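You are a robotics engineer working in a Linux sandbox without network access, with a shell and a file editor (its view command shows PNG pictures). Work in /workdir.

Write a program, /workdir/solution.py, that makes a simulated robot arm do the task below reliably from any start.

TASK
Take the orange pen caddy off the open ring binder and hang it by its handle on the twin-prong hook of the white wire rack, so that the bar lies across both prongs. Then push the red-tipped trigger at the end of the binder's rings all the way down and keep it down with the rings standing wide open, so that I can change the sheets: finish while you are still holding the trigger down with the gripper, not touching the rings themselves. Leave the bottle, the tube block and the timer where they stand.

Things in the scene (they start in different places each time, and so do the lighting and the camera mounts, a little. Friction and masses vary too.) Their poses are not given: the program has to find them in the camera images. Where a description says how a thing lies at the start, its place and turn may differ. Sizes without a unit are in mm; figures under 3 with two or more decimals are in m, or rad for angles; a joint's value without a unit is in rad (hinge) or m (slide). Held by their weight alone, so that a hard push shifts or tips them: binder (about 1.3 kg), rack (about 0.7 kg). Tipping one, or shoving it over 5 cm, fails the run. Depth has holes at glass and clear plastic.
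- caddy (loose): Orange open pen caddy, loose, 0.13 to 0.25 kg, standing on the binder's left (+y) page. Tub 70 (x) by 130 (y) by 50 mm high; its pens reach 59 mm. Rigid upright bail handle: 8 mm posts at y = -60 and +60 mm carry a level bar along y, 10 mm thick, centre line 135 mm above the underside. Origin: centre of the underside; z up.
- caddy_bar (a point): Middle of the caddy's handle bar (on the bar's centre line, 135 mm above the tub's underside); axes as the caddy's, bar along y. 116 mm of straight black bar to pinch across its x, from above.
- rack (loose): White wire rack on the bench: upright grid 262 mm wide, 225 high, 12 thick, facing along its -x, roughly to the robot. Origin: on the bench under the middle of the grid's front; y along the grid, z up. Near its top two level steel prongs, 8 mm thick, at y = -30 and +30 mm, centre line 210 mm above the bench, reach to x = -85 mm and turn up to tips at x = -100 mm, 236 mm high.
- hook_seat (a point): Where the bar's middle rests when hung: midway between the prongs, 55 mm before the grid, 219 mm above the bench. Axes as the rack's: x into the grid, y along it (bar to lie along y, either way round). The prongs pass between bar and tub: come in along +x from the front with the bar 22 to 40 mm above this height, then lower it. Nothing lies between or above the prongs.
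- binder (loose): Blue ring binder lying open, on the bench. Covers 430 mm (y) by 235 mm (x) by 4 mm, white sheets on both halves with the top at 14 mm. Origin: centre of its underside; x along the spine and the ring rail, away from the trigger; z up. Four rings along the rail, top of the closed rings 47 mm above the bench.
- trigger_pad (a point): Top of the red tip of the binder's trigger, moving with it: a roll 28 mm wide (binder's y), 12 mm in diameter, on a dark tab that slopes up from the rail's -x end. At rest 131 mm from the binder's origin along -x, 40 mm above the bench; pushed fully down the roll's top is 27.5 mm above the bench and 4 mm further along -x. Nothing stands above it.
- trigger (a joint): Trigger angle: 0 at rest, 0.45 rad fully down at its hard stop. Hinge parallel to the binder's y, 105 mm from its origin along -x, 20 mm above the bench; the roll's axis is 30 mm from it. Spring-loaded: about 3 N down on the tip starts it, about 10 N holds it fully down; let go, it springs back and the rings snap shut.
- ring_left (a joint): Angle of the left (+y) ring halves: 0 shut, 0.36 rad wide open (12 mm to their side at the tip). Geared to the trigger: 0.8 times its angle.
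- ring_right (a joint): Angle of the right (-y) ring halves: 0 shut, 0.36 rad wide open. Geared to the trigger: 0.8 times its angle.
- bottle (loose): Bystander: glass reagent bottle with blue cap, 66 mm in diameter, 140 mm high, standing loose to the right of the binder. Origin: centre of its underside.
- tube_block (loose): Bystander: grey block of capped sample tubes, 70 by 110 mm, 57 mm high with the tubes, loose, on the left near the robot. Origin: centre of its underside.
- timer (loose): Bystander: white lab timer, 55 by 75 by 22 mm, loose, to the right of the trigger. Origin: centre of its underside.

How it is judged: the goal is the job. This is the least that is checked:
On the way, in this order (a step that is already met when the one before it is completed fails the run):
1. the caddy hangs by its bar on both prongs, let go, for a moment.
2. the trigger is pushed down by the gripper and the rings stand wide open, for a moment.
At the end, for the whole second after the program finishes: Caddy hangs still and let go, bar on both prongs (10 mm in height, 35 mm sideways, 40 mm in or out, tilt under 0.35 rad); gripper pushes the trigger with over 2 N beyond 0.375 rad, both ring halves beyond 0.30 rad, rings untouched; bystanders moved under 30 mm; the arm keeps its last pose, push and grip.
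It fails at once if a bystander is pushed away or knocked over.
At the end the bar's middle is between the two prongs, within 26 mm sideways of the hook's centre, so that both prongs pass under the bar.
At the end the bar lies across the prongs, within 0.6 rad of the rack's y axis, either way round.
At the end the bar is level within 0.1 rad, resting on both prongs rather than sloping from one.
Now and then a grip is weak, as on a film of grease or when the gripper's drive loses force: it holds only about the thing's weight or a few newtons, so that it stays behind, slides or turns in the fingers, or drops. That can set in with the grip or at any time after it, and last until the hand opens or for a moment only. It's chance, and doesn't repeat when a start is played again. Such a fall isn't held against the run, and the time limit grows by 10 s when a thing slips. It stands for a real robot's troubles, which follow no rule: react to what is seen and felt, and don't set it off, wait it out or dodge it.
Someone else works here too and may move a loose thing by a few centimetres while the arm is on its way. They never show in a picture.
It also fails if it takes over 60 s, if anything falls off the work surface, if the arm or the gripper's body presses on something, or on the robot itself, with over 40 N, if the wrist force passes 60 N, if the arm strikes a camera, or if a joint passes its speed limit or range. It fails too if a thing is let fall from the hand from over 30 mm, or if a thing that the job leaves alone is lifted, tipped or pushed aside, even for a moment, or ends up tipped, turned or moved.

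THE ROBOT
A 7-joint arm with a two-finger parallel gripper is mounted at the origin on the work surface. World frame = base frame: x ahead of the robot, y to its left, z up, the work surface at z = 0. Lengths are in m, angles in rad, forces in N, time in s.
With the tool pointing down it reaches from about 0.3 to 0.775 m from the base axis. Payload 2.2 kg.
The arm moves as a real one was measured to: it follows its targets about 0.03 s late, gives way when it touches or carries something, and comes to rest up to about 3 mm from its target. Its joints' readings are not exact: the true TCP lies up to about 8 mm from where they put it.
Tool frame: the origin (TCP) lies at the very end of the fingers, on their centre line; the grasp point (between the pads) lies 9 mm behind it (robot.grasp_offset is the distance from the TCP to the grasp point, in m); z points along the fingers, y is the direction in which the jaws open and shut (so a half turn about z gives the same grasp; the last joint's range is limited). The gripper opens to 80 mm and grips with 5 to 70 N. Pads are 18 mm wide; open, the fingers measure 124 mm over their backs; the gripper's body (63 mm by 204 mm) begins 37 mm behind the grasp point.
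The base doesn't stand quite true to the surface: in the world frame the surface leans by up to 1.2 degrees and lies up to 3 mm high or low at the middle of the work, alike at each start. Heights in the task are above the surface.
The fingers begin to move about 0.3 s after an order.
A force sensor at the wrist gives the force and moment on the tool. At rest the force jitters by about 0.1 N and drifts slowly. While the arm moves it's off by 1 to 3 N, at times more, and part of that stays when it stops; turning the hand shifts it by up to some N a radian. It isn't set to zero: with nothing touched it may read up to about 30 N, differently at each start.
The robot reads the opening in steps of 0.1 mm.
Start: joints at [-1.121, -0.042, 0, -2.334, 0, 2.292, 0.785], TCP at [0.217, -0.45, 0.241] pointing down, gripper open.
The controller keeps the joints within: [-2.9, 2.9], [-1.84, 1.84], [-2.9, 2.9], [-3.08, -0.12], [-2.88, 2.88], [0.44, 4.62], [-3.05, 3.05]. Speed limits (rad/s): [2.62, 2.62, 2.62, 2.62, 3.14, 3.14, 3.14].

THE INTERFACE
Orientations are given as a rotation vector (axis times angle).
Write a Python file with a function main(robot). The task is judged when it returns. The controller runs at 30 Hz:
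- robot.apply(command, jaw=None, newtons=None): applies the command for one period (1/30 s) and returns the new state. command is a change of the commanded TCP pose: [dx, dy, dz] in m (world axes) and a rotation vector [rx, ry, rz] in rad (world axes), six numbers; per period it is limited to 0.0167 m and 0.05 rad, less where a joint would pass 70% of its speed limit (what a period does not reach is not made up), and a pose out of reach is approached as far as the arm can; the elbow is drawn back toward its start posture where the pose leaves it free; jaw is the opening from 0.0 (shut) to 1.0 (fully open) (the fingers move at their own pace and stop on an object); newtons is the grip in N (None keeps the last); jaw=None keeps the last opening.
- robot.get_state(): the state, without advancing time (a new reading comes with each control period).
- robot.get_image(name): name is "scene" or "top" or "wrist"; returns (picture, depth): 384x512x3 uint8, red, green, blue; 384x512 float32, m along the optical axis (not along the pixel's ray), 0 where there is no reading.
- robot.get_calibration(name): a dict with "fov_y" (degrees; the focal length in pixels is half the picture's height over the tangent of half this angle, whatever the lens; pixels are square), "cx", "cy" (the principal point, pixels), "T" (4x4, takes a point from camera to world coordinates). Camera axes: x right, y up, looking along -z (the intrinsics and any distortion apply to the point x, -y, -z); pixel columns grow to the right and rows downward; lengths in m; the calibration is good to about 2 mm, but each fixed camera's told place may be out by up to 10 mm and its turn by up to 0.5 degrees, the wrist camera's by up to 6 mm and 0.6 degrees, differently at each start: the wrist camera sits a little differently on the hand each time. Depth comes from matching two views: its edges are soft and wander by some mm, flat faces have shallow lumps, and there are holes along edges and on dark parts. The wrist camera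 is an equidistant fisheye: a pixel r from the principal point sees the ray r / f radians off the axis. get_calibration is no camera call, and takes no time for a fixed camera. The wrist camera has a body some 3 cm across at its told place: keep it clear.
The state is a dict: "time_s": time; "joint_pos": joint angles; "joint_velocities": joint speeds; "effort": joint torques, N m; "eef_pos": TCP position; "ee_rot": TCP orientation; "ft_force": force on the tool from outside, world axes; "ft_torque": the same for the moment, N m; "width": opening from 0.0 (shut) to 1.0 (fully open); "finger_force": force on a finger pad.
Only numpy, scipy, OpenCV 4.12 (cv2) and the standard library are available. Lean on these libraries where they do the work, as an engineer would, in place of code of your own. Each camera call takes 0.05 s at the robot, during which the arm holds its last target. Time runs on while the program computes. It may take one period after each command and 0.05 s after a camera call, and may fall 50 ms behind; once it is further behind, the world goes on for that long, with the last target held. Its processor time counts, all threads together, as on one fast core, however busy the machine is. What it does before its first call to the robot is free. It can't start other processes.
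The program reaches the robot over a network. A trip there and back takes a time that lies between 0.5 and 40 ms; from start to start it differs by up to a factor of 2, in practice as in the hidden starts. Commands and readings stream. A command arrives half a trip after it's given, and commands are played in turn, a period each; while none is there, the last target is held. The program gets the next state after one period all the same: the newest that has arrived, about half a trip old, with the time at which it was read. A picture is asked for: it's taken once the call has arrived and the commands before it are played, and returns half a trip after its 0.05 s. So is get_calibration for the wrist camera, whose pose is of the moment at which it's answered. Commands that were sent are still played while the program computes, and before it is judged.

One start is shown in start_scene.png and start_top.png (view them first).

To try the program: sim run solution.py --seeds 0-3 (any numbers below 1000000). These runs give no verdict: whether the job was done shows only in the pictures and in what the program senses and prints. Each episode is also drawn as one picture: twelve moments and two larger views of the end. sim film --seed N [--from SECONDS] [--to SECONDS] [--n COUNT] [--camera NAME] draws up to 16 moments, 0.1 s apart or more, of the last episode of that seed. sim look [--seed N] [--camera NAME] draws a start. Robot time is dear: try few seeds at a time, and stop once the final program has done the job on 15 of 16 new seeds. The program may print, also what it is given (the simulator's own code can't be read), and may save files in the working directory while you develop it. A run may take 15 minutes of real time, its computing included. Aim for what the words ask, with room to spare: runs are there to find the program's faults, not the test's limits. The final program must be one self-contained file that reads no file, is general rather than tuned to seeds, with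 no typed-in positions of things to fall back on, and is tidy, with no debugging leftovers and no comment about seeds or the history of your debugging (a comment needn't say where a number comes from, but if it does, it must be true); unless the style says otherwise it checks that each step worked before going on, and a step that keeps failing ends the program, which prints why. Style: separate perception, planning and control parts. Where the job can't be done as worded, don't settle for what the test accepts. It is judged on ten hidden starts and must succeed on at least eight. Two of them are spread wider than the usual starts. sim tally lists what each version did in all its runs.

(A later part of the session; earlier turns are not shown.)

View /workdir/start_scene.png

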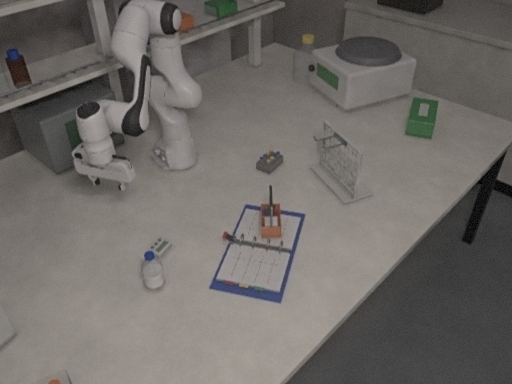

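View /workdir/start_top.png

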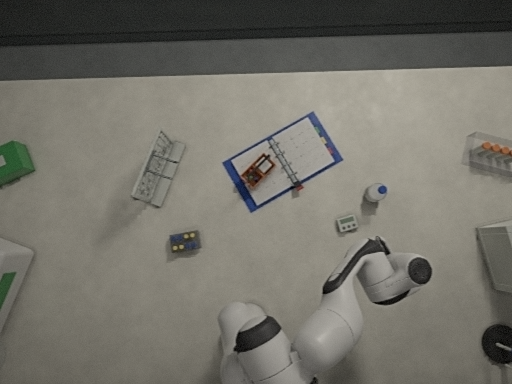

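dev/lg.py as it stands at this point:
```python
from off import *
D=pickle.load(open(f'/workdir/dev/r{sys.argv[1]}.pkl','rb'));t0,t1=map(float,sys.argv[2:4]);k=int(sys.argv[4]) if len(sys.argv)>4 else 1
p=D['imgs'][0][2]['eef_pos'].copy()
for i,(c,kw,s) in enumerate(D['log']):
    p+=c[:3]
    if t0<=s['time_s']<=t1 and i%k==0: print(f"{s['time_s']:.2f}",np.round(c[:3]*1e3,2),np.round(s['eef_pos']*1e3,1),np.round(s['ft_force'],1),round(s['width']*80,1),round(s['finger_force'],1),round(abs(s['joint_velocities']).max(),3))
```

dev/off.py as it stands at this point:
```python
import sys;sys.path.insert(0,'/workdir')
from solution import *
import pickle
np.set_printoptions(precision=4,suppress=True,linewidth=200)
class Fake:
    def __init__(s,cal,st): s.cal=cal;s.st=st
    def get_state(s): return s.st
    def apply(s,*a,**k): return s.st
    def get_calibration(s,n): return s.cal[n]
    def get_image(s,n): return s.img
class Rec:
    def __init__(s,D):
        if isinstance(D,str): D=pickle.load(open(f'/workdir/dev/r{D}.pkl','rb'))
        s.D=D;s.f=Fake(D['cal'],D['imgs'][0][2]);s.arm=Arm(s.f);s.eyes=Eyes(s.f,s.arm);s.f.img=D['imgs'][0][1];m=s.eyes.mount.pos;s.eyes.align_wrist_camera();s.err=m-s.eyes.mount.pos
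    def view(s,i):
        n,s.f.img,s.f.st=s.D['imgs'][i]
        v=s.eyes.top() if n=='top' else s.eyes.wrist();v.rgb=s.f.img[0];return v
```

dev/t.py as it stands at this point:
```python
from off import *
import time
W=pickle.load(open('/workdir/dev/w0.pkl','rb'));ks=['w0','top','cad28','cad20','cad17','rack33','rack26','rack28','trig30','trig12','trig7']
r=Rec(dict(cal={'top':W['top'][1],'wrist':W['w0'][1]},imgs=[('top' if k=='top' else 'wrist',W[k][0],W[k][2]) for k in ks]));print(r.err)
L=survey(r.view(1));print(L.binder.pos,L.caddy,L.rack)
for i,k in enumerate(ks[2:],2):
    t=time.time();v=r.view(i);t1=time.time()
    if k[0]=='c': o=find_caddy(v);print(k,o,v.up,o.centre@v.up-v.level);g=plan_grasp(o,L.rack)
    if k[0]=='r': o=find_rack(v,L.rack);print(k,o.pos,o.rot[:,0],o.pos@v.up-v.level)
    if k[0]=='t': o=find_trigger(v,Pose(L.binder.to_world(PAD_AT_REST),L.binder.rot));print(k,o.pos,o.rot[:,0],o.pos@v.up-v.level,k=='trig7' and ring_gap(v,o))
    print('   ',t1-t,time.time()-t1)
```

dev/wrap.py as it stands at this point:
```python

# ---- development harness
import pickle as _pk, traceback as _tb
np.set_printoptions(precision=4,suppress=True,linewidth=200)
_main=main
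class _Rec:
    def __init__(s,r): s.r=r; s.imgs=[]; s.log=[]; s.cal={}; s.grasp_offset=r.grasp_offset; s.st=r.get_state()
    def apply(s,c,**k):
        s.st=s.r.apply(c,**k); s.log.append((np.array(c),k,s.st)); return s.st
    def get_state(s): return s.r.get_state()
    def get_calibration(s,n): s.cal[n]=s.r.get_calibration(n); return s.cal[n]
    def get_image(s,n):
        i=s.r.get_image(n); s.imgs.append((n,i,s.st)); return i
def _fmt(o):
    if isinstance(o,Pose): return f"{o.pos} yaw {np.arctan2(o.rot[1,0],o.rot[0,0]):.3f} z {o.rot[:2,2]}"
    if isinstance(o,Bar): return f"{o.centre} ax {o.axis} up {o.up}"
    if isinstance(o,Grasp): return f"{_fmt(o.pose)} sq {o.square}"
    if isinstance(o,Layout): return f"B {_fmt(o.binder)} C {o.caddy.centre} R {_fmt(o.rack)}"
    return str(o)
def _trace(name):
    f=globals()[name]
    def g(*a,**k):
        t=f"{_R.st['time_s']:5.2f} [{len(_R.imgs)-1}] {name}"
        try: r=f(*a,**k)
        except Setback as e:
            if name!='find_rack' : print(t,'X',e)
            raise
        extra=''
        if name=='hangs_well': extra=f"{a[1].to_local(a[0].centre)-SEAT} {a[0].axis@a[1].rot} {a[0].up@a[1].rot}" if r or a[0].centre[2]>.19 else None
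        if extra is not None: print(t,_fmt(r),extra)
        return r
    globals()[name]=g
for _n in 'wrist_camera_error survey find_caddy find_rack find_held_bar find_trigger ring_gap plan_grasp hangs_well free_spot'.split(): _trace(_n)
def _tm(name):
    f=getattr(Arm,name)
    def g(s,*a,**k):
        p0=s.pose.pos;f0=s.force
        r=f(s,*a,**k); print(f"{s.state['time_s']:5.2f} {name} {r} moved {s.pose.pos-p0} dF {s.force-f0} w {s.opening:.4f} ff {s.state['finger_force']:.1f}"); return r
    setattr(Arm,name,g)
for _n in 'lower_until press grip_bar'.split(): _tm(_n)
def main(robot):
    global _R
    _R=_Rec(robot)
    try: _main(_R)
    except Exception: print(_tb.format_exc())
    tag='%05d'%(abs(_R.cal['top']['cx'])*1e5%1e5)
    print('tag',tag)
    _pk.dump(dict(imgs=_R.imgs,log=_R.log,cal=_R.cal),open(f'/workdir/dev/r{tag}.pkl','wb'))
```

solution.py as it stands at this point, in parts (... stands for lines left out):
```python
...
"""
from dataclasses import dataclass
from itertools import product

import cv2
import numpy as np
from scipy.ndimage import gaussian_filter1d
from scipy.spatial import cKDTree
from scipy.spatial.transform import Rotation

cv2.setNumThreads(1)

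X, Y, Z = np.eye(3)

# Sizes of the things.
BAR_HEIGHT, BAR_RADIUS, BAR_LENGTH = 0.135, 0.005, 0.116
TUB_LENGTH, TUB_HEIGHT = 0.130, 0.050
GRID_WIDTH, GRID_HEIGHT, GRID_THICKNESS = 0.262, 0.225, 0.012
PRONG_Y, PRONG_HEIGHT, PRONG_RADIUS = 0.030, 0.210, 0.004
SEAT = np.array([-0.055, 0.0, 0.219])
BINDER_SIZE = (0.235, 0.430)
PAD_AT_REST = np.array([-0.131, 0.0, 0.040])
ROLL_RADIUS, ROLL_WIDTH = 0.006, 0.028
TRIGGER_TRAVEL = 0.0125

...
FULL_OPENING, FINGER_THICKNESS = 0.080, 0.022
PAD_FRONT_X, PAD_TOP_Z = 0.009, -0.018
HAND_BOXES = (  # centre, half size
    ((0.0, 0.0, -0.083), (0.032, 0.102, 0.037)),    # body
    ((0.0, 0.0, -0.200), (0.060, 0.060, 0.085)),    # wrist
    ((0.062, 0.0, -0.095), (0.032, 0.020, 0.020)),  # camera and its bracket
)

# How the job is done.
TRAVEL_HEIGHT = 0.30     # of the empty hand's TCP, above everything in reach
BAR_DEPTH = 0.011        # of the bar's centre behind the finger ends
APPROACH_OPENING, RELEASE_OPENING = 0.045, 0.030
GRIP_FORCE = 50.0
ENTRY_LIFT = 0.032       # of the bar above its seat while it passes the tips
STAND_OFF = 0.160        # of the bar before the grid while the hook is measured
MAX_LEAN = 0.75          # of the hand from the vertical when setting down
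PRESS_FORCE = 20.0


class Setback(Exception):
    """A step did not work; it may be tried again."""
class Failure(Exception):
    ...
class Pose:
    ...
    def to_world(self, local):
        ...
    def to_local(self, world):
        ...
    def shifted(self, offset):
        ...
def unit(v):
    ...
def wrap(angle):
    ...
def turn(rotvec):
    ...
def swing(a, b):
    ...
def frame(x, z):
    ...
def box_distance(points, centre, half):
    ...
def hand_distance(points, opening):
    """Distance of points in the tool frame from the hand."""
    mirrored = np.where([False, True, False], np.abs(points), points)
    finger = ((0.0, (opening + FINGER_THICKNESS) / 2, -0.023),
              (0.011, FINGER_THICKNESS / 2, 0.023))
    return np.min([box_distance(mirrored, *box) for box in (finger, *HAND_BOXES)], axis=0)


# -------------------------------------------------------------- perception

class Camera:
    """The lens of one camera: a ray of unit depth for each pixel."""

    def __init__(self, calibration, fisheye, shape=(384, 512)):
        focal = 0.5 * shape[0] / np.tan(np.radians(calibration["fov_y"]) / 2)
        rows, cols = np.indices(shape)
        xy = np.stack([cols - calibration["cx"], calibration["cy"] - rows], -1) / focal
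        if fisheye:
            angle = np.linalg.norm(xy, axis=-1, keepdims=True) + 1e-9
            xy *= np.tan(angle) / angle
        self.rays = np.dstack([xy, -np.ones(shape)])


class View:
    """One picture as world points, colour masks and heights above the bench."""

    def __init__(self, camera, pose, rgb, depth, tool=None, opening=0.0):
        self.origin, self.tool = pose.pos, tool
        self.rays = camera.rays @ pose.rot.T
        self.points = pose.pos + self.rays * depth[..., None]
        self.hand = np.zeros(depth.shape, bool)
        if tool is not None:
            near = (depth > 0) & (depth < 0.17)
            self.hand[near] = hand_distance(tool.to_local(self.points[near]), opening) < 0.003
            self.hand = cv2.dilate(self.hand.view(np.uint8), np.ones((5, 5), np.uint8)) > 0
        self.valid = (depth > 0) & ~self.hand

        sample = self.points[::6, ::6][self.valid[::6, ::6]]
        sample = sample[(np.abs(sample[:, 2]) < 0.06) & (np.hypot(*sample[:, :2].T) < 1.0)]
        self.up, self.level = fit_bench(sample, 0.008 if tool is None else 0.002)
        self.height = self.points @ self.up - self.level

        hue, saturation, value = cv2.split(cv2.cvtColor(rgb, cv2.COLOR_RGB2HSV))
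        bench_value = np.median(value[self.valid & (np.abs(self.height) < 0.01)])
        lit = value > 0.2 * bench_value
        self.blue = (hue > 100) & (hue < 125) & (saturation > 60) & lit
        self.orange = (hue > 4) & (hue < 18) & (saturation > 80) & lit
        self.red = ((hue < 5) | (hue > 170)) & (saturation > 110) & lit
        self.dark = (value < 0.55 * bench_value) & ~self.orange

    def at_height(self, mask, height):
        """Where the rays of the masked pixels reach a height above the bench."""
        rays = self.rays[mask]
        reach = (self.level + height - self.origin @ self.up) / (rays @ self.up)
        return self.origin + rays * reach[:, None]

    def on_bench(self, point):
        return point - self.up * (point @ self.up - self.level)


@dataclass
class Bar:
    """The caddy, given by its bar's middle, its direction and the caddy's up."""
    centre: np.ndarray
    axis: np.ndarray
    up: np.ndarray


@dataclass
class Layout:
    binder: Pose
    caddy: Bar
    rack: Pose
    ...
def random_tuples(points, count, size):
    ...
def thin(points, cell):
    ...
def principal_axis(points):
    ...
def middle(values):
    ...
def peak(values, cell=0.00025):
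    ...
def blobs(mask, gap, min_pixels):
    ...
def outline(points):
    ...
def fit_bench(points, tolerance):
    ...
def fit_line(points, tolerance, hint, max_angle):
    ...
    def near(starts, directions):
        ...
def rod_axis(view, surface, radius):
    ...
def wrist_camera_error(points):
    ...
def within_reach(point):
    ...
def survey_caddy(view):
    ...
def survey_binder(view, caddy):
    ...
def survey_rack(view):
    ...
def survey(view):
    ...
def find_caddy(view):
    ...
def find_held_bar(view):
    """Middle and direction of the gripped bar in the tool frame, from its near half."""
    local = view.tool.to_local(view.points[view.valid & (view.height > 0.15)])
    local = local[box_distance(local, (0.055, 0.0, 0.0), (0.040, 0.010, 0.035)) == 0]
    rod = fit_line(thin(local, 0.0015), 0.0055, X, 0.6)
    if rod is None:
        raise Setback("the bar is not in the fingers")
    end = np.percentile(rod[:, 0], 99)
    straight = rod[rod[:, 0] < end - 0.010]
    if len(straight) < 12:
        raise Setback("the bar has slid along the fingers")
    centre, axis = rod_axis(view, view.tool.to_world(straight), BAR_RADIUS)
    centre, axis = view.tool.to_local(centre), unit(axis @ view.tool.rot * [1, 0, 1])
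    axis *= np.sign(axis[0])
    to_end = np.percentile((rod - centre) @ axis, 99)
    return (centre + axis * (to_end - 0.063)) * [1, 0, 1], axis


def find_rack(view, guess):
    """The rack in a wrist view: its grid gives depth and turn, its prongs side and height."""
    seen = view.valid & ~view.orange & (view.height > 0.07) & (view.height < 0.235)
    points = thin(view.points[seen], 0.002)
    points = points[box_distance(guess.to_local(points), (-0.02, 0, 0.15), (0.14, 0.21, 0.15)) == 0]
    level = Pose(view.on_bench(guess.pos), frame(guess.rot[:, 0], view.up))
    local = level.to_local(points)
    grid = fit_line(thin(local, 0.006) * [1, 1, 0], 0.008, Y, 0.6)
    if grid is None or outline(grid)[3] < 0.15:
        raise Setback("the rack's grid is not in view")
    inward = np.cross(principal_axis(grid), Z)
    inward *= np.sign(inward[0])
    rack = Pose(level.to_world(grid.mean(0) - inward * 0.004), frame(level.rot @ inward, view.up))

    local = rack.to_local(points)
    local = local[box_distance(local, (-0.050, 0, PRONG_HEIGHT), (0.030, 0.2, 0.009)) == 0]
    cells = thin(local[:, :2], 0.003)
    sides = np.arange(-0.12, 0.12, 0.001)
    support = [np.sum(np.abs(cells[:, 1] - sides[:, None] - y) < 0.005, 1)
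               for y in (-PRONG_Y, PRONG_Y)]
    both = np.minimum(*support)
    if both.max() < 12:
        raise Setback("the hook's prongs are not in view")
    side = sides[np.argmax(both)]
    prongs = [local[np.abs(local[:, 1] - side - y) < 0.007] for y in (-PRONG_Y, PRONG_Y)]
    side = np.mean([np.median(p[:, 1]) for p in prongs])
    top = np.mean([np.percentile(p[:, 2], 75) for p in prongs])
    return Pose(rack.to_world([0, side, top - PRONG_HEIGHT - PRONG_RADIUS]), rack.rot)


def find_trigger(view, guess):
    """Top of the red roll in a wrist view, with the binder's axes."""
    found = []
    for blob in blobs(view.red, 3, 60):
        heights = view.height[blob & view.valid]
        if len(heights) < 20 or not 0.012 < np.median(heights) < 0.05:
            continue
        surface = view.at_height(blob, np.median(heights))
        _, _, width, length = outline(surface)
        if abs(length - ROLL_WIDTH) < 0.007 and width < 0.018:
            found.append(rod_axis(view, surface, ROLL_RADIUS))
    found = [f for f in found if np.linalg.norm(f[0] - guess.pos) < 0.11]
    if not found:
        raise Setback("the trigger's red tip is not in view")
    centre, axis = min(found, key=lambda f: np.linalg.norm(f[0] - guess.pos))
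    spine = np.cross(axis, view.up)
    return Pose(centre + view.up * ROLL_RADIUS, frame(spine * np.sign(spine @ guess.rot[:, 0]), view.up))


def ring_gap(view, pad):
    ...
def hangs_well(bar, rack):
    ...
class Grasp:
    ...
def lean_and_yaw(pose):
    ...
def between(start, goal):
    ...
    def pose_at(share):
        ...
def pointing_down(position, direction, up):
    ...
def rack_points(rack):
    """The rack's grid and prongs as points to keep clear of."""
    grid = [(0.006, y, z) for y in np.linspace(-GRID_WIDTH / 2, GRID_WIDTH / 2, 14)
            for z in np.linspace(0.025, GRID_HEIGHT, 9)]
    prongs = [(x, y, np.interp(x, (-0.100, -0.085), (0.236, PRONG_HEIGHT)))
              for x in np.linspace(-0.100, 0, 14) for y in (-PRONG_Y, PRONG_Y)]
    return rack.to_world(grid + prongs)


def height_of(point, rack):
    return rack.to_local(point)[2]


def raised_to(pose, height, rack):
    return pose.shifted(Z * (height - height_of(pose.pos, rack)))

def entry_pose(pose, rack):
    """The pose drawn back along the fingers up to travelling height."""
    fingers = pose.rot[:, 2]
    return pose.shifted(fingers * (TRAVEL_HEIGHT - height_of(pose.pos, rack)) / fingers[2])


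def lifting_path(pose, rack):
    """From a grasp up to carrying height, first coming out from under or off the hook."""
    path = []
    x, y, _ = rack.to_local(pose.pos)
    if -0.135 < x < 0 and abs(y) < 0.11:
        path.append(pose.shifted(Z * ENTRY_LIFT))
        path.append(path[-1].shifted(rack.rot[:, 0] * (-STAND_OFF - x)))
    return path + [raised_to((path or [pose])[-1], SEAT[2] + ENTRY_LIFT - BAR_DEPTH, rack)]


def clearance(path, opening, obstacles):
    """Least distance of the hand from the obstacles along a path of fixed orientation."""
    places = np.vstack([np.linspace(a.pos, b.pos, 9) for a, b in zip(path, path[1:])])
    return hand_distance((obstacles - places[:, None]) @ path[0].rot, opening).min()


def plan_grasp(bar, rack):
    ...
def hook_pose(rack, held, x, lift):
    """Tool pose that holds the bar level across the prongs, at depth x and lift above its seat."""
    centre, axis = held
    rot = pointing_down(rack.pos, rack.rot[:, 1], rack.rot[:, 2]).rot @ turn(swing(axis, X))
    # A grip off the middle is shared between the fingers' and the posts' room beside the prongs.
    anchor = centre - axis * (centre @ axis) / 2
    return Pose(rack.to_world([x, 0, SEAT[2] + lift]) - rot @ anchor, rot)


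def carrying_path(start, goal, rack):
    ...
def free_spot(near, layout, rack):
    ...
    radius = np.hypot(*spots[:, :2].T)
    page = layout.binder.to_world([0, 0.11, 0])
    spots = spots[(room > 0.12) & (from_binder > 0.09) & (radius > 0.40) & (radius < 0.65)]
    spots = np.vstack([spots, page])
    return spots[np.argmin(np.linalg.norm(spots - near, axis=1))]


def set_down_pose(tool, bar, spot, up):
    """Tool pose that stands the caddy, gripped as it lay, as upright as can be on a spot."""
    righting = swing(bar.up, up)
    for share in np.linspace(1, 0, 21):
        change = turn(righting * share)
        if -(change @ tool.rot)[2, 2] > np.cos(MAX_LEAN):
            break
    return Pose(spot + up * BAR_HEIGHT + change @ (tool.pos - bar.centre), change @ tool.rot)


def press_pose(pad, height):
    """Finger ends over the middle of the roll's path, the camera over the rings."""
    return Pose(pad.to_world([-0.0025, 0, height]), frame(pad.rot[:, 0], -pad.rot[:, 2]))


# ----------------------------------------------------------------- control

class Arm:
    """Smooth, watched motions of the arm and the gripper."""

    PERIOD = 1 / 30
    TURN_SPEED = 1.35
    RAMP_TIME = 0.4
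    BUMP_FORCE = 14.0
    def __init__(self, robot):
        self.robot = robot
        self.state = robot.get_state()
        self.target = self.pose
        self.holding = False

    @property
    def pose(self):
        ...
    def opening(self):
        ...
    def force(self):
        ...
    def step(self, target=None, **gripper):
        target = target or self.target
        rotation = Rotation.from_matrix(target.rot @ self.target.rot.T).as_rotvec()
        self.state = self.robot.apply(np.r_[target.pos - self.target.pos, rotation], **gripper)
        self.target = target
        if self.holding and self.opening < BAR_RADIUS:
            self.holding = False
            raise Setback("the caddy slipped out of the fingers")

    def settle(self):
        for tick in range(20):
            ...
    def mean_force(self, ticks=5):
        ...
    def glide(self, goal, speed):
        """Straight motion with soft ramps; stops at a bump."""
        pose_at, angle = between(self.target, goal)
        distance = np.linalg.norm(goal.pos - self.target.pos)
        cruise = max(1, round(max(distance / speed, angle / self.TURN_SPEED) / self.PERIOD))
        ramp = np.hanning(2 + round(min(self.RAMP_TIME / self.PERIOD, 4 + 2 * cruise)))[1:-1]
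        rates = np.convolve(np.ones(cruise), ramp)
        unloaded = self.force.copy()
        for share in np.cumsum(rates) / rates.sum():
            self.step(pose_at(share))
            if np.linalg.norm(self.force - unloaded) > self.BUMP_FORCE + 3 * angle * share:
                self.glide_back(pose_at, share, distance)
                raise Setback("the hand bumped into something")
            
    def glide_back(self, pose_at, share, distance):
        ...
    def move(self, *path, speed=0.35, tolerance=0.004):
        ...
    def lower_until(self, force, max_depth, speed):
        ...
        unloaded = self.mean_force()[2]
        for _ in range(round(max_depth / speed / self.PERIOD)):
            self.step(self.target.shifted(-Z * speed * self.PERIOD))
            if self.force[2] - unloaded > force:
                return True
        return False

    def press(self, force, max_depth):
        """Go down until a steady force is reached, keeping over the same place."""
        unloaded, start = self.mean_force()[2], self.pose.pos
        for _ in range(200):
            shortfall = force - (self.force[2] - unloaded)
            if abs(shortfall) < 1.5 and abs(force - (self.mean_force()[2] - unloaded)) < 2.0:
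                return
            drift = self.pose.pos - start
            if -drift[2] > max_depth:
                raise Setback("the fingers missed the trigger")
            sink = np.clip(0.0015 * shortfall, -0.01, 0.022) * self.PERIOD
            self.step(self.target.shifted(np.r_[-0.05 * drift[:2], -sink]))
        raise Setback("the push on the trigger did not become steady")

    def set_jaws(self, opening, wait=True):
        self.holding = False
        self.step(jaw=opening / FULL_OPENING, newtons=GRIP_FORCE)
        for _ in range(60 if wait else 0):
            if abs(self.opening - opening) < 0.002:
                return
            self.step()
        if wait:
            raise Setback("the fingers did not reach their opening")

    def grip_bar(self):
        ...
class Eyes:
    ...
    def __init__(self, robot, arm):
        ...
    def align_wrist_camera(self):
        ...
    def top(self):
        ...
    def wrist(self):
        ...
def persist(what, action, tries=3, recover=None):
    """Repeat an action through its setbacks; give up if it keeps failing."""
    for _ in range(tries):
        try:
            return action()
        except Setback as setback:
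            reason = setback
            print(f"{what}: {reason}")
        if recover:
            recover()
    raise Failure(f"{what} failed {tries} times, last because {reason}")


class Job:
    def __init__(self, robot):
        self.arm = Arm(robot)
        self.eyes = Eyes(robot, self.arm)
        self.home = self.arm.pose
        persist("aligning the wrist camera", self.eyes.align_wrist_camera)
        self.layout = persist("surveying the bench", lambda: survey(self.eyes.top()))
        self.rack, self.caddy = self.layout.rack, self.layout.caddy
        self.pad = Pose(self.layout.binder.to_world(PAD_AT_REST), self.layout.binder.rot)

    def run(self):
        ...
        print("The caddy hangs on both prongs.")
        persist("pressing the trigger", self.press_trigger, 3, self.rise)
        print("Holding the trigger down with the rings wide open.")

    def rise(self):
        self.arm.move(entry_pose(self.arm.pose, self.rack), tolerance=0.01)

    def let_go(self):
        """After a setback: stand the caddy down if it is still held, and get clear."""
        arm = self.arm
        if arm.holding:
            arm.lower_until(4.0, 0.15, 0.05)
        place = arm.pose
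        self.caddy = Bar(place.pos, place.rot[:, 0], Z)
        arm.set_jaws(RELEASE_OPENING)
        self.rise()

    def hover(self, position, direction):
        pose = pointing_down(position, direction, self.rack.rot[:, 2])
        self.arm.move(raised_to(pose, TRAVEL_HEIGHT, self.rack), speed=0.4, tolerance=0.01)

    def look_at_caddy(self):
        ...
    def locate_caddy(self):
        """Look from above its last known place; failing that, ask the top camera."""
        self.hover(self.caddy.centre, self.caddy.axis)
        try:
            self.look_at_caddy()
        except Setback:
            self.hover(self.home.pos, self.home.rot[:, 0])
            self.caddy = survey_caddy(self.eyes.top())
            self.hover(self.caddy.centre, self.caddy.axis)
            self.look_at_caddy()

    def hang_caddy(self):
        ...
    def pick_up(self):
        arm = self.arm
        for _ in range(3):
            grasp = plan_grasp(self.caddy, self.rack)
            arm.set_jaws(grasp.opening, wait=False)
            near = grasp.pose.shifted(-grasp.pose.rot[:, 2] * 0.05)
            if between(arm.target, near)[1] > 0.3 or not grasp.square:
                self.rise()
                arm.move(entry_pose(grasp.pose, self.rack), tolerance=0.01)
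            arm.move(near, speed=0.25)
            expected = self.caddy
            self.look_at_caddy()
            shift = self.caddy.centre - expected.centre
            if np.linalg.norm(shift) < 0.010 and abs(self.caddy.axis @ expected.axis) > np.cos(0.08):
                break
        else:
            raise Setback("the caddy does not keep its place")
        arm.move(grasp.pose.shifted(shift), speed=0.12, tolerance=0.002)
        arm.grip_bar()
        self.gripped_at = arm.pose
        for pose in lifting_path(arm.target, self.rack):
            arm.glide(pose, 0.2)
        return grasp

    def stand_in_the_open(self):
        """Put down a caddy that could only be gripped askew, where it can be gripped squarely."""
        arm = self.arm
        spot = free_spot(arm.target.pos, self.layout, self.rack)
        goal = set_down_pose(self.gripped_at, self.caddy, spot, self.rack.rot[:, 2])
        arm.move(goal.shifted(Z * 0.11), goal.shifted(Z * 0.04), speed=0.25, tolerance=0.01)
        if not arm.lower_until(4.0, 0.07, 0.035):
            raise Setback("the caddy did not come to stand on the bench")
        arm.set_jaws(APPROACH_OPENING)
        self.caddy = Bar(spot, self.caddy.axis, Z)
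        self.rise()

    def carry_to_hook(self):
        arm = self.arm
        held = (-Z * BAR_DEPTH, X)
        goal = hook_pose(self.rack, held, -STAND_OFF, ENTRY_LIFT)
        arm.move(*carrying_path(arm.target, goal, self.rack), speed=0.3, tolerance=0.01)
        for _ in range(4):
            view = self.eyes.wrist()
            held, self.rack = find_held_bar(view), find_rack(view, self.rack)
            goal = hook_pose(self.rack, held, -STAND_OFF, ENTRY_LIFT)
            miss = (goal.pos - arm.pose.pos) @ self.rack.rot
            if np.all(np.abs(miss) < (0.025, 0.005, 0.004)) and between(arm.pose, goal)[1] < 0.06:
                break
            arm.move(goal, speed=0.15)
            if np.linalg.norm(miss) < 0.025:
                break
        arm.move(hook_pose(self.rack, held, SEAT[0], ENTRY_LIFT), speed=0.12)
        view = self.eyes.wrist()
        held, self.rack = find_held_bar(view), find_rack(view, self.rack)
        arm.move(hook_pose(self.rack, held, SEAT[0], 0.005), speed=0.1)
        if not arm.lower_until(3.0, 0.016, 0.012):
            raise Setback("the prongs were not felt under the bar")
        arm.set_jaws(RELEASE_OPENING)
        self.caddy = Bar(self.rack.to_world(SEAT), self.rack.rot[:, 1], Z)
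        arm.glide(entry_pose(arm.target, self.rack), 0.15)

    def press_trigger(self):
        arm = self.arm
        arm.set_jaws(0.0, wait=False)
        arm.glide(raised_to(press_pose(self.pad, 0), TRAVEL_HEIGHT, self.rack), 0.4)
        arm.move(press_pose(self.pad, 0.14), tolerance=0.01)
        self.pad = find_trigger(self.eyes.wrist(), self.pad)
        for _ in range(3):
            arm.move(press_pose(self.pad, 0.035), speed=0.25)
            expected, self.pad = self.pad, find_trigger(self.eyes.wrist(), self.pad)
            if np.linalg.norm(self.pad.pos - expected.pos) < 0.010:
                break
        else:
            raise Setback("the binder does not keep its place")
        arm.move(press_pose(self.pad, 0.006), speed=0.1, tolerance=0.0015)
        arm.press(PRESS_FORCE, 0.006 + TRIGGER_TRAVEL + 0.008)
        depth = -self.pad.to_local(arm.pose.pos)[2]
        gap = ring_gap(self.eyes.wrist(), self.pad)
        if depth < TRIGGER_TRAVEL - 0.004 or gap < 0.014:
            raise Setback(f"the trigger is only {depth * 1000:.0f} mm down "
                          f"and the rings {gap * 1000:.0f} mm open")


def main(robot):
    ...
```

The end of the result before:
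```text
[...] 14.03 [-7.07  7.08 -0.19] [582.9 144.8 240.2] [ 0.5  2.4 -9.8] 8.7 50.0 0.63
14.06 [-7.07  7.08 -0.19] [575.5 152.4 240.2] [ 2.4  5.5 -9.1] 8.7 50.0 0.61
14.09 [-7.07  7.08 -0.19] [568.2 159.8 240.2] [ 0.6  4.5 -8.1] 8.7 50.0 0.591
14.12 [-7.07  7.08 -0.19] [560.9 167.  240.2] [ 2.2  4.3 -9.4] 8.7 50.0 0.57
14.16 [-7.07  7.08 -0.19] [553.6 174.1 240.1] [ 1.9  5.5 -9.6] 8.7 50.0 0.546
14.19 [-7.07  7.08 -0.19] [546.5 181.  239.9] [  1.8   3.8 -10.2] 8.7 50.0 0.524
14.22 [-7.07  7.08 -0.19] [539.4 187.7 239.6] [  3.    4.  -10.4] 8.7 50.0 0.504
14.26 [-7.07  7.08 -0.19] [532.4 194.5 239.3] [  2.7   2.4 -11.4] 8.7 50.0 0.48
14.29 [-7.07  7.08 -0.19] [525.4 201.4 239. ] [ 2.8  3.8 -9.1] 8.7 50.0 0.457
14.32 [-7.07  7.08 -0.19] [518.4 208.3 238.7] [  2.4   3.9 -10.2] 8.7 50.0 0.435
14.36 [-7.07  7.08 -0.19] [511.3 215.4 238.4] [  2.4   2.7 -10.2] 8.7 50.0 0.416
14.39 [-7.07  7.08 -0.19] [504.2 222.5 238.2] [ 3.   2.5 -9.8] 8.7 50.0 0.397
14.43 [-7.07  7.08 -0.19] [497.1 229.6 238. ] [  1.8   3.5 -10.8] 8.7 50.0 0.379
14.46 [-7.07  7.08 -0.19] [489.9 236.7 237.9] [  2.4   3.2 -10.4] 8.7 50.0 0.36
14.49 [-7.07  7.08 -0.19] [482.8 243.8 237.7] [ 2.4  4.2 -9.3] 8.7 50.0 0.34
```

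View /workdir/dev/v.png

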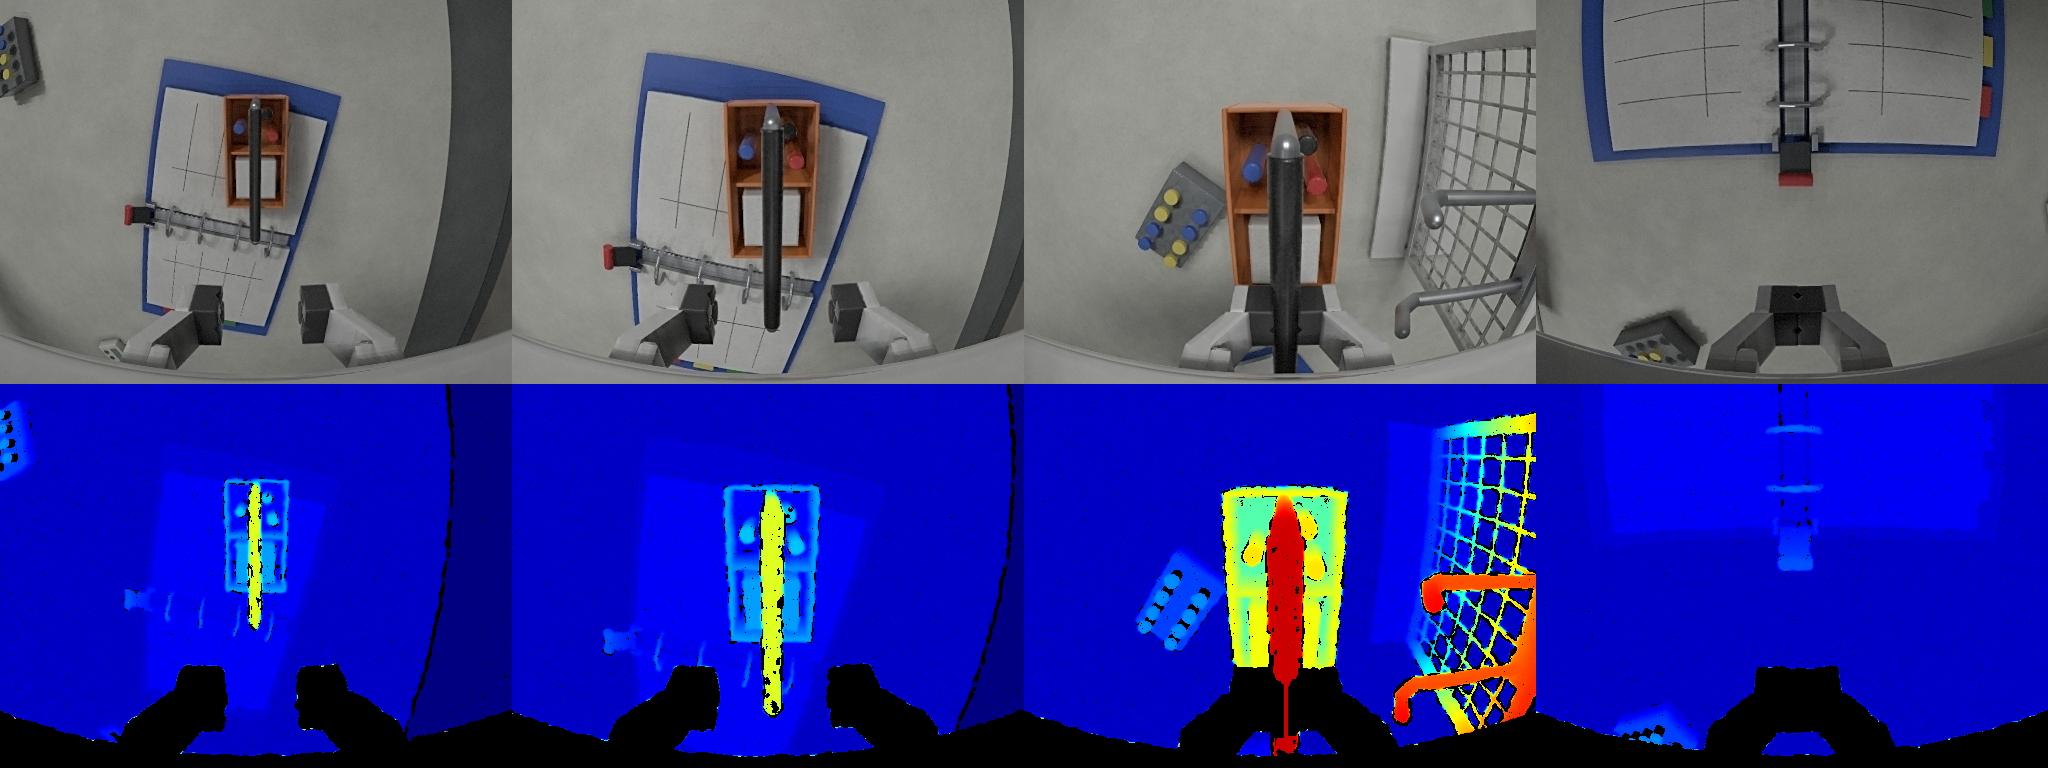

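```bash
cd /workdir; python3 dev/lg.py 94674 28.2 31 2; cat > dev/t.py <<'E'
from off import *
r=Rec('94674');L=survey(r.view(1))
v=r.view(8);K=find_rack(v,L.rack)
def plot(P,ax,rng,sc):
    im=np.full((int((rng[3]-rng[2])*sc),int((rng[1]-rng[0])*sc),3),255,np.uint8)
    for g in np.arange(-.3,.3,.01):
        c=(0,0,255) if abs(g)<1e-6 or abs(abs(g)-.1)<1e-6 or abs(g-.21)<1e-6 else (210,210,210)
        cv2.line(im,(int((g-rng[0])*sc),0),(int((g-rng[0])*sc),9999),c);cv2.line(im,(0,int((g-rng[2])*sc)),(9999,int((g-rng[2])*sc)),c)
    u=((P[:,ax[0]]-rng[0])*sc).astype(int);w=((P[:,ax[1]]-rng[2])*sc).astype(int);m=(u>=0)&(u<im.shape[1])&(w>=0)&(w<im.shape[0]);im[w[m],u[m]]=0
    return im[::-1]
o=[]
for i in (6,7,8):
    v=r.view(i);P=K.to_local(v.points[v.valid]);o.append(plot(P[abs(P[:,1])<.13],(0,2),(-.13,.04,-.01,.26),3500))
cv2.imwrite('/workdir/dev/v.png',np.hstack(o))
E
python3 dev/t.py
```

View /workdir/dev/v.png

```text
28.23 [0. 0. 0.] [522.4 -58.3  53.4] [ 1.8  5.  -8. ] 0.5 0.0 0.018
28.29 [0. 0. 0.] [522.4 -58.3  53.3] [ 1.8  5.  -7.9] 0.5 0.0 0.016
28.36 [0. 0. 0.] [522.4 -58.4  53.3] [ 1.9  5.  -7.9] 0.5 0.0 0.015
28.43 [0. 0. 0.] [522.4 -58.3  53.3] [ 1.8  4.9 -7.9] 0.5 0.0 0.015
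28.49 [ 0.   -0.   -0.73] [522.4 -58.3  53.3] [ 1.9  4.8 -7.9] 0.5 0.0 0.018
28.56 [ 0.   -0.   -0.73] [522.1 -58.3  52.8] [ 1.8  4.6 -7.8] 0.5 0.0 0.03
28.62 [ 0.03 -0.01 -0.73] [521.4 -58.2  51.3] [ 2.1  4.9 -8.2] 0.5 0.0 0.058
28.69 [ 0.06 -0.01 -0.73] [521.1 -58.2  49.4] [ 2.   5.1 -7.9] 0.5 0.0 0.08
28.76 [ 0.06 -0.01 -0.73] [521.2 -58.2  47.6] [ 1.8  5.  -7.9] 0.5 0.0 0.071
28.82 [ 0.05 -0.01 -0.73] [521.4 -58.2  46.1] [-2.8  5.4 -1.7] 0.5 3.5 0.028
28.89 [ 0.06 -0.01 -0.73] [521.2 -58.2  45.9] [-1.7  5.4 -1.9] 0.5 2.9 0.013
28.96 [ 0.06 -0.01 -0.69] [521.1 -58.1  45.7] [-2.3  5.8 -1. ] 0.5 3.3 0.015
29.02 [ 0.07 -0.01 -0.61] [520.7 -58.   44.8] [-2.3  6.4 -0.5] 0.5 3.5 0.036
29.09 [ 0.09 -0.02 -0.61] [520.4 -57.8  43.5] [-2.5  5.9 -0.3] 0.5 3.8 0.052
29.16 [ 0.09 -0.03 -0.61] [520.7 -57.8  42.2] [-2.1  5.6  0.1] 0.5 3.9 0.057
29.23 [ 0.08 -0.03 -0.6 ] [521.1 -57.8  41. ] [-2.8  5.4  0. ] 0.5 4.0 0.055
29.29 [ 0.06 -0.03 -0.59] [521.4 -57.8  39.9] [-2.8  6.   0.4] 0.5 4.1 0.048
29.36 [ 0.05 -0.03 -0.56] [521.5 -57.9  38.9] [-2.8  6.   0.8] 0.5 4.3 0.041
29.43 [ 0.04 -0.02 -0.57] [521.6 -57.9  37.9] [-2.8  6.2  1.2] 0.5 4.4 0.04
29.49 [ 0.04 -0.02 -0.55] [521.6 -57.9  36.9] [-2.9  6.6  1. ] 0.5 4.5 0.042
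29.56 [ 0.04 -0.02 -0.56] [521.7 -57.9  35.9] [-3.   6.6  1. ] 0.5 4.6 0.043
29.62 [ 0.03 -0.02 -0.53] [521.8 -57.9  34.9] [-3.2  6.8  0.9] 0.5 4.8 0.044
29.69 [ 0.03 -0.02 -0.54] [521.9 -58.   33.9] [-3.   6.4  1.3] 0.5 4.9 0.04
29.76 [ 0.02 -0.02 -0.51] [522. -58.  33.] [-4.1  7.2  5.8] 0.5 7.1 0.032
29.82 [ 0.01 -0.02 -0.31] [522.4 -58.1  33. ] [-3.  7.  4.] 0.5 5.9 0.013
29.89 [-0.01 -0.01 -0.35] [522.5 -58.1  32.9] [-4.   6.8  6.5] 0.5 7.4 0.01
29.96 [-0.01 -0.01 -0.27] [522.5 -58.1  32.9] [-4.1  6.9  7. ] 0.5 7.5 0.009
30.02 [-0.01 -0.01 -0.21] [522.5 -58.1  32.8] [-4.9  7.   8.6] 0.5 8.3 0.008
30.09 [-0.01 -0.01 -0.16] [522.5 -58.1  32.8] [-5.   6.9  9. ] 0.5 8.6 0.008
30.16 [-0.01 -0.01 -0.12] [522.5 -58.1  32.7] [-5.3  7.1  9.8] 0.5 9.0 0.008
30.23 [-0.01 -0.01 -0.1 ] [522.5 -58.1  32.7] [-5.4  7.1 10.2] 0.5 9.2 0.008
30.29 [-0.01 -0.01 -0.08] [522.5 -58.1  32.7] [-5.6  7.2 10.6] 0.5 9.4 0.008
30.36 [0. 0. 0.] [522.5 -58.1  32.7] [-5.7  7.1 10.7] 0.5 9.4 0.007
30.43 [0. 0. 0.] [522.5 -58.1  32.7] [-5.7  7.2 10.8] 0.5 9.5 0.007
30.54 [0. 0. 0.] [522.5 -58.1  32.7] [-5.6  7.1 10.9] 0.5 9.5 0.002
```

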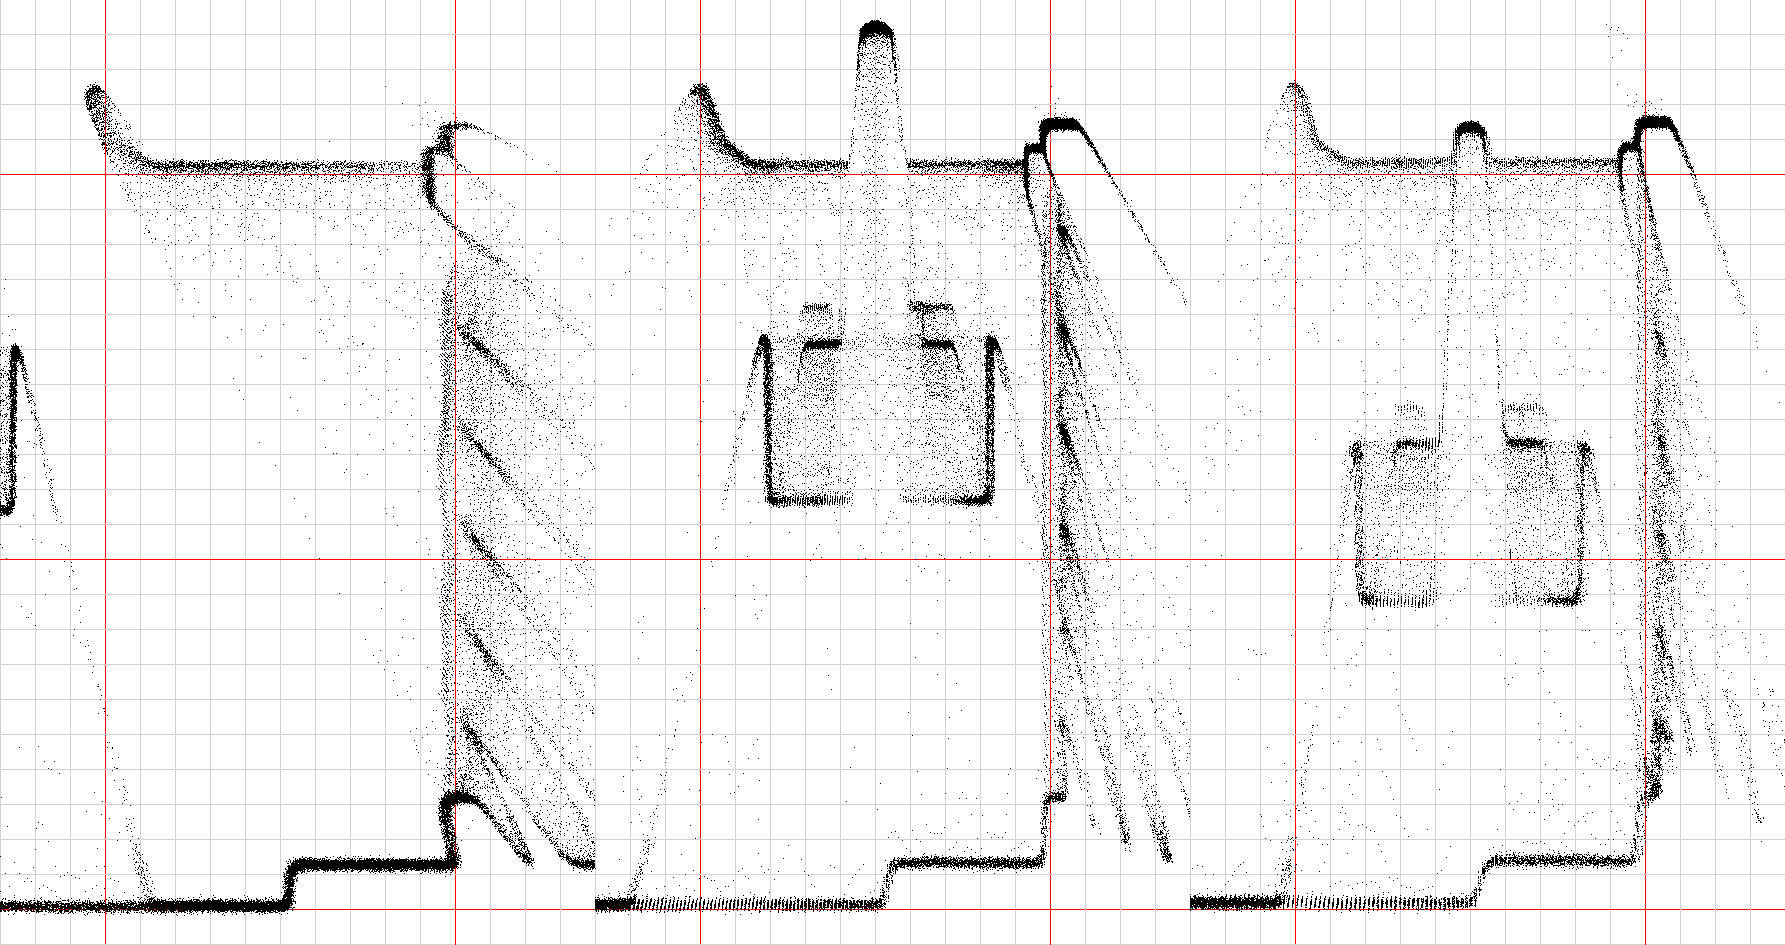

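```bash
cd /workdir; python3 - <<'E'
s=open('solution.py').read()
def rep(a,b,cnt=1):
    global s
    assert s.count(a)>=1,a
    s=s.replace(a,b)
def between(a,b,new):
    global s
    i=s.index(a);j=s.index(b,i);s=s[:i]+new+s[j:]
rep("from scipy.spatial import cKDTree","from scipy.optimize import least_squares\nfrom scipy.spatial import cKDTree")
rep("SEAT = np","PRONG_PROFILE = np.array([(0, 0.210), (-0.085, 0.210), (-0.095, 0.217), (-0.100, 0.232)])  # x, z\nSEAT = np")
rep("BAR_LENGTH = 0.135, 0.005, 0.116\nTUB_LENGTH, TUB_HEIGHT = 0.130, 0.050","BAR_LENGTH = 0.135, 0.005, 0.116\nHANDLE_HALF_LENGTH, TUB_HEIGHT = 0.064, 0.050")
rep("to_end - 0.063","to_end - HANDLE_HALF_LENGTH")
rep("PRONG_Y, PRONG_HEIGHT, PRONG_RADIUS = 0.030, 0.210, 0.004","PRONG_Y, PRONG_RADIUS = 0.030, 0.004")
rep("STAND_OFF = 0.160        # of the bar before the grid while the hook is measured",
"STAND_OFF = 0.190        # of the bar before the grid for the first look at the hook\nLINE_UP = 0.140          # and for the last")
rep("""# -------------------------------------------------------------- perception
""",'''def prong_points(spacing):
    """Points along the centre lines of both prongs, in the rack's frame."""
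    xz = np.vstack([np.linspace(a, b, int(np.linalg.norm(b - a) / spacing) + 2)
                    for a, b in zip(PRONG_PROFILE, PRONG_PROFILE[1:])])
    return np.vstack([np.insert(xz, 1, y, axis=1) for y in (-PRONG_Y, PRONG_Y)])


# -------------------------------------------------------------- perception
''')
between("def find_rack(view","def find_trigger",'''def find_grid(view, points, guess):
    """The rack's pose but for its place sideways, from the upright plane of its grid."""
    level = Pose(view.on_bench(guess.pos), frame(guess.rot[:, 0], view.up))
    grid = fit_line(thin(level.to_local(points), 0.006) * [1, 1, 0], 0.008, Y, 0.6)
    if grid is None or outline(grid)[3] < 0.15:
        raise Setback("the rack's grid is not in view")
    inward = np.cross(principal_axis(grid), Z)
    inward *= np.sign(inward[0])
    return Pose(level.to_world(grid.mean(0) - inward * GRID_THICKNESS / 2),
                frame(level.rot @ inward, view.up))


def find_rack(view, guess):
    """The rack in a wrist view: its grid gives the turn, its two prongs the place."""
    seen = view.valid & ~view.orange & (view.height > 0.07) & (view.height < 0.243)
    points = thin(view.points[seen], 0.002)
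    points = points[box_distance(guess.to_local(points), (-0.02, 0, 0.15), (0.14, 0.21, 0.15)) == 0]
    rack = find_grid(view, points, guess)

    points = points[box_distance(rack.to_local(points), (-0.065, 0, 0.222), (0.047, 0.2, 0.021)) == 0]
    cells = thin(rack.to_local(points)[:, :2], 0.003)
    sides = np.arange(-0.12, 0.12, 0.001)
    support = np.minimum(*[np.sum(np.abs(cells[:, 1] - sides[:, None] - y) < 0.005, 1)
                           for y in (-PRONG_Y, PRONG_Y)])
    if support.max() < 15:
        raise Setback("the hook's prongs are not in view")
    rack = rack.shifted(rack.rot[:, 1] * sides[np.argmax(support)])

    axial = rack.to_local(points + unit(points - view.origin) * PRONG_RADIUS * np.pi / 4)
    axial = axial[np.abs(np.abs(axial[:, 1]) - PRONG_Y) < 0.008]
    model = cKDTree(prong_points(0.0005))
    fit = least_squares(lambda shift: model.query(axial - shift / 1000)[0] * 1000, np.ones(3),
                        loss="soft_l1", f_scale=2.0, diff_step=0.05, xtol=0.01, max_nfev=15)
    if np.median(fit.fun) > 3.5:
        raise Setback("what is in view does not fit the hook")
    return rack.shifted(rack.rot @ fit.x / 1000)


''')
between("    prongs = [(x, y, np.interp","def height_of",'''    return rack.to_world(np.vstack([grid, prong_points(0.008)]))


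''')
between("def lifting_path","def clearance",'''def lifting_path(pose, rack):
    """From a grasp up to carrying height, first coming out from under or off the hook."""
    height = SEAT[2] + ENTRY_LIFT - BAR_DEPTH
    x, y, z = rack.to_local(pose.pos)
    if not (-0.135 < x < 0 and abs(y) < 0.11):
        return [raised_to(pose, height, rack)]
    lifted = raised_to(pose, min(z + ENTRY_LIFT, height), rack)
    out = lifted.shifted(rack.rot[:, 0] * (-LINE_UP - 0.02 - x))
    return [lifted, out, raised_to(out, height, rack)]


''')
between("def press_pose","# ----------------------------------------------------------------- control",'''def press_direction(pad):
    """Down and a little back: the way the top of the trigger's roll goes."""
    return pad.rot @ [-0.35, 0, -1]


def press_pose(pad, height):
    """Finger ends over the roll, the camera over the rings."""
    return Pose(pad.to_world([0.0025, 0, height]), frame(pad.rot[:, 0], -pad.rot[:, 2]))


''')
rep("""        self.holding = False

    @property
    def pose""","""        self.holding = False
        self.free_force = self.force.copy()

    @property
    def pose""")
between("        unloaded = self.force.copy()","    def move(",'''        expected = np.array([self.force, self.free_force])
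        for share in np.cumsum(rates) / rates.sum():
            self.step(pose_at(share))
            if np.linalg.norm(self.force - expected, axis=1).min() > self.BUMP_FORCE + 3 * angle * share:
                for back in np.linspace(0, min(share, 0.01 / max(distance, 0.1)), 5):
                    self.step(pose_at(share - back))
                raise Setback("the hand bumped into something")

''')
between("    def press(self","    def set_jaws",'''    def press(self, direction, force, max_depth):
        """Go down along a direction of unit descent until the tool bears a steady force."""
        unloaded, start = self.mean_force()[2], self.pose.pos
        for _ in range(200):
            shortfall = force - (self.force[2] - unloaded)
            if abs(shortfall) < 1.5 and abs(force - (self.mean_force()[2] - unloaded)) < 2.0:
                return
            depth = start[2] - self.pose.pos[2]
            if depth > max_depth:
                raise Setback("the fingers missed the trigger")
            drift = (self.pose.pos - start - direction * depth) * [1, 1, 0]
            sink = np.clip(0.0015 * shortfall, -0.01, 0.022) * self.PERIOD
            self.step(self.target.shifted(direction * sink - 0.05 * drift))
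        raise Setback("the push on the trigger did not become steady")

''')
rep("arm.press(PRESS_FORCE,","arm.press(press_direction(self.pad), PRESS_FORCE,")
between("    for _ in range(tries):","class Job",'''    for attempt in range(tries):
        try:
            if attempt and recover:
                recover()
            return action()
        except Setback as setback:
            reason = str(setback)
            print(f"{what}: {reason}")
    raise Failure(f"{what} failed {tries} times, last because {reason}")


''')
between("    def let_go","    def hover",'''    def let_go(self):
        """After a setback: stand the caddy down if it is still held, and get clear."""
        if self.arm.holding:
            self.lift()
            self.stand_in_the_open()
        self.arm.set_jaws(max(self.arm.opening, RELEASE_OPENING))
        self.rise()

''')
rep("""        self.gripped_at = arm.pose
        for pose in lifting_path(arm.target, self.rack):
            arm.glide(pose, 0.2)
        return grasp
""","""        self.in_hand = self.caddy.seen_from(arm.pose)
        self.lift()
        return grasp

    def lift(self):
        for pose in lifting_path(self.arm.target, self.rack):
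            self.arm.glide(pose, 0.2)
""")
rep('''    up: np.ndarray


@dataclass
class Layout''','''    up: np.ndarray

    def seen_from(self, pose):
        return Bar(pose.to_local(self.centre), self.axis @ pose.rot, self.up @ pose.rot)


@dataclass
class Layout''')
between("def set_down_pose","def press_direction",'''def set_down_pose(tool, held, spot, up):
    """Tool pose that stands the held caddy on a spot, as upright as the hand's lean allows."""
    righting = swing(tool.rot @ held.up, up)
    for share in np.linspace(1, 0, 21):
        rot = turn(righting * share) @ tool.rot
        if -rot[2, 2] > np.cos(MAX_LEAN):
            break
    return Pose(spot + up * BAR_HEIGHT - rot @ held.centre, rot)


''')
rep("set_down_pose(self.gripped_at, self.caddy, spot,","set_down_pose(arm.target, self.in_hand, spot,")
rep("""        self.caddy = Bar(spot, self.caddy.axis, Z)
""","")
rep("""        self.caddy = Bar(self.rack.to_world(SEAT), self.rack.rot[:, 1], Z)
""","")
rep("""        self.holding = False
        self.free_force""","""        self.holding = False
        self.last_held_at = None  # where the hand last had the caddy
        self.free_force""")
rep("""            raise Setback("the caddy slipped out of the fingers")
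""","""            raise Setback("the caddy slipped out of the fingers")
        if self.holding:
            self.last_held_at = self.pose
""")
rep("""        self.hover(self.caddy.centre, self.caddy.axis)
        try:""","""        held_at, self.arm.last_held_at = self.arm.last_held_at, None
        if held_at:
            self.hover(held_at.pos, held_at.rot[:, 0])
        else:
            self.hover(self.caddy.centre, self.caddy.axis)
        try:""")
rep("self.layout.rack, self.layout.caddy\n","self.layout.rack, self.layout.caddy\n        self.in_hand = None\n")
between("    def carry_to_hook","        if not arm.lower_until(3.0",'''    def look_at_hook(self):
        """Measure the held bar and the hook, from higher up if the hook does not show."""
        view = self.eyes.wrist()
        self.in_hand = find_held_bar(view)
        try:
            self.rack = find_rack(view, self.rack)
        except Setback:
            self.arm.move(hook_pose(self.rack, self.in_hand, -STAND_OFF, 0.13), speed=0.2)
            self.rack = find_rack(self.eyes.wrist(), self.rack)

    def carry_to_hook(self):
        arm = self.arm

        def at(x, lift):
            return hook_pose(self.rack, self.in_hand, x, lift)

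        arm.move(*carrying_path(arm.target, at(-STAND_OFF, 0.06), self.rack), speed=0.3, tolerance=0.01)
        self.look_at_hook()
        for _ in range(3):
            arm.move(at(-LINE_UP, ENTRY_LIFT), speed=0.15)
            self.look_at_hook()
            if np.linalg.norm(at(-LINE_UP, ENTRY_LIFT).pos - arm.pose.pos) < 0.008:
                break
        else:
            raise Setback("the bar could not be lined up with the hook")
        arm.target = arm.pose
        arm.glide(at(SEAT[0], ENTRY_LIFT), 0.12)
        arm.move(at(SEAT[0], 0.006), speed=0.08)
''')
rep('"""Middle and direction of the gripped bar in the tool frame, from its near half."""','"""The gripped bar in the tool frame, from its half on the camera\'s side."""')
rep("    return (centre + axis * (to_end - HANDLE_HALF_LENGTH)) * [1, 0, 1], axis","    return Bar((centre + axis * (to_end - HANDLE_HALF_LENGTH)) * [1, 0, 1], axis, np.cross(Y, axis))")
between("    centre, axis = held\n","    return Pose(rack.to_world([x, 0, SEAT",'''    rot = pointing_down(rack.pos, rack.rot[:, 1], rack.rot[:, 2]).rot
    rot = rot @ turn(swing(held.axis * np.sign(held.axis[0]), X))
    # A grip off the middle is shared between the fingers' and the posts' room beside the prongs.
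    anchor = held.centre - held.axis * (held.centre @ held.axis) / 2
''')
open('solution.py','w').write(s)
E
sed -i "s/abs(_R.cal\['top'\]\['cx'\])\*1e5%1e5/abs(_R.cal['top']['T'][0,3])*1e8%1e5/" dev/wrap.py
cat > dev/t.py <<'E'
from off import *
import time
r=Rec('94674');L=survey(r.view(1))
for i in (6,7,8):
    v=r.view(i);t=time.time()
    try: K=find_rack(v,L.rack);print(K.pos,K.rot[:,0],K.pos@v.up-v.level,time.time()-t)
    except Setback as e: print(e)
E
python3 dev/t.py
```

```text
[0.4835 0.4613 0.0006] [0.6902 0.7236 0.001 ] -0.002202809375153868 0.10105609893798828
[0.483  0.4608 0.001 ] [0.6907 0.7231 0.0015] -0.002170106785896081 0.07486605644226074
[0.4834 0.4603 0.002 ] [0.6942 0.7198 0.0014] -0.0017342739372742078 0.0748896598815918
```

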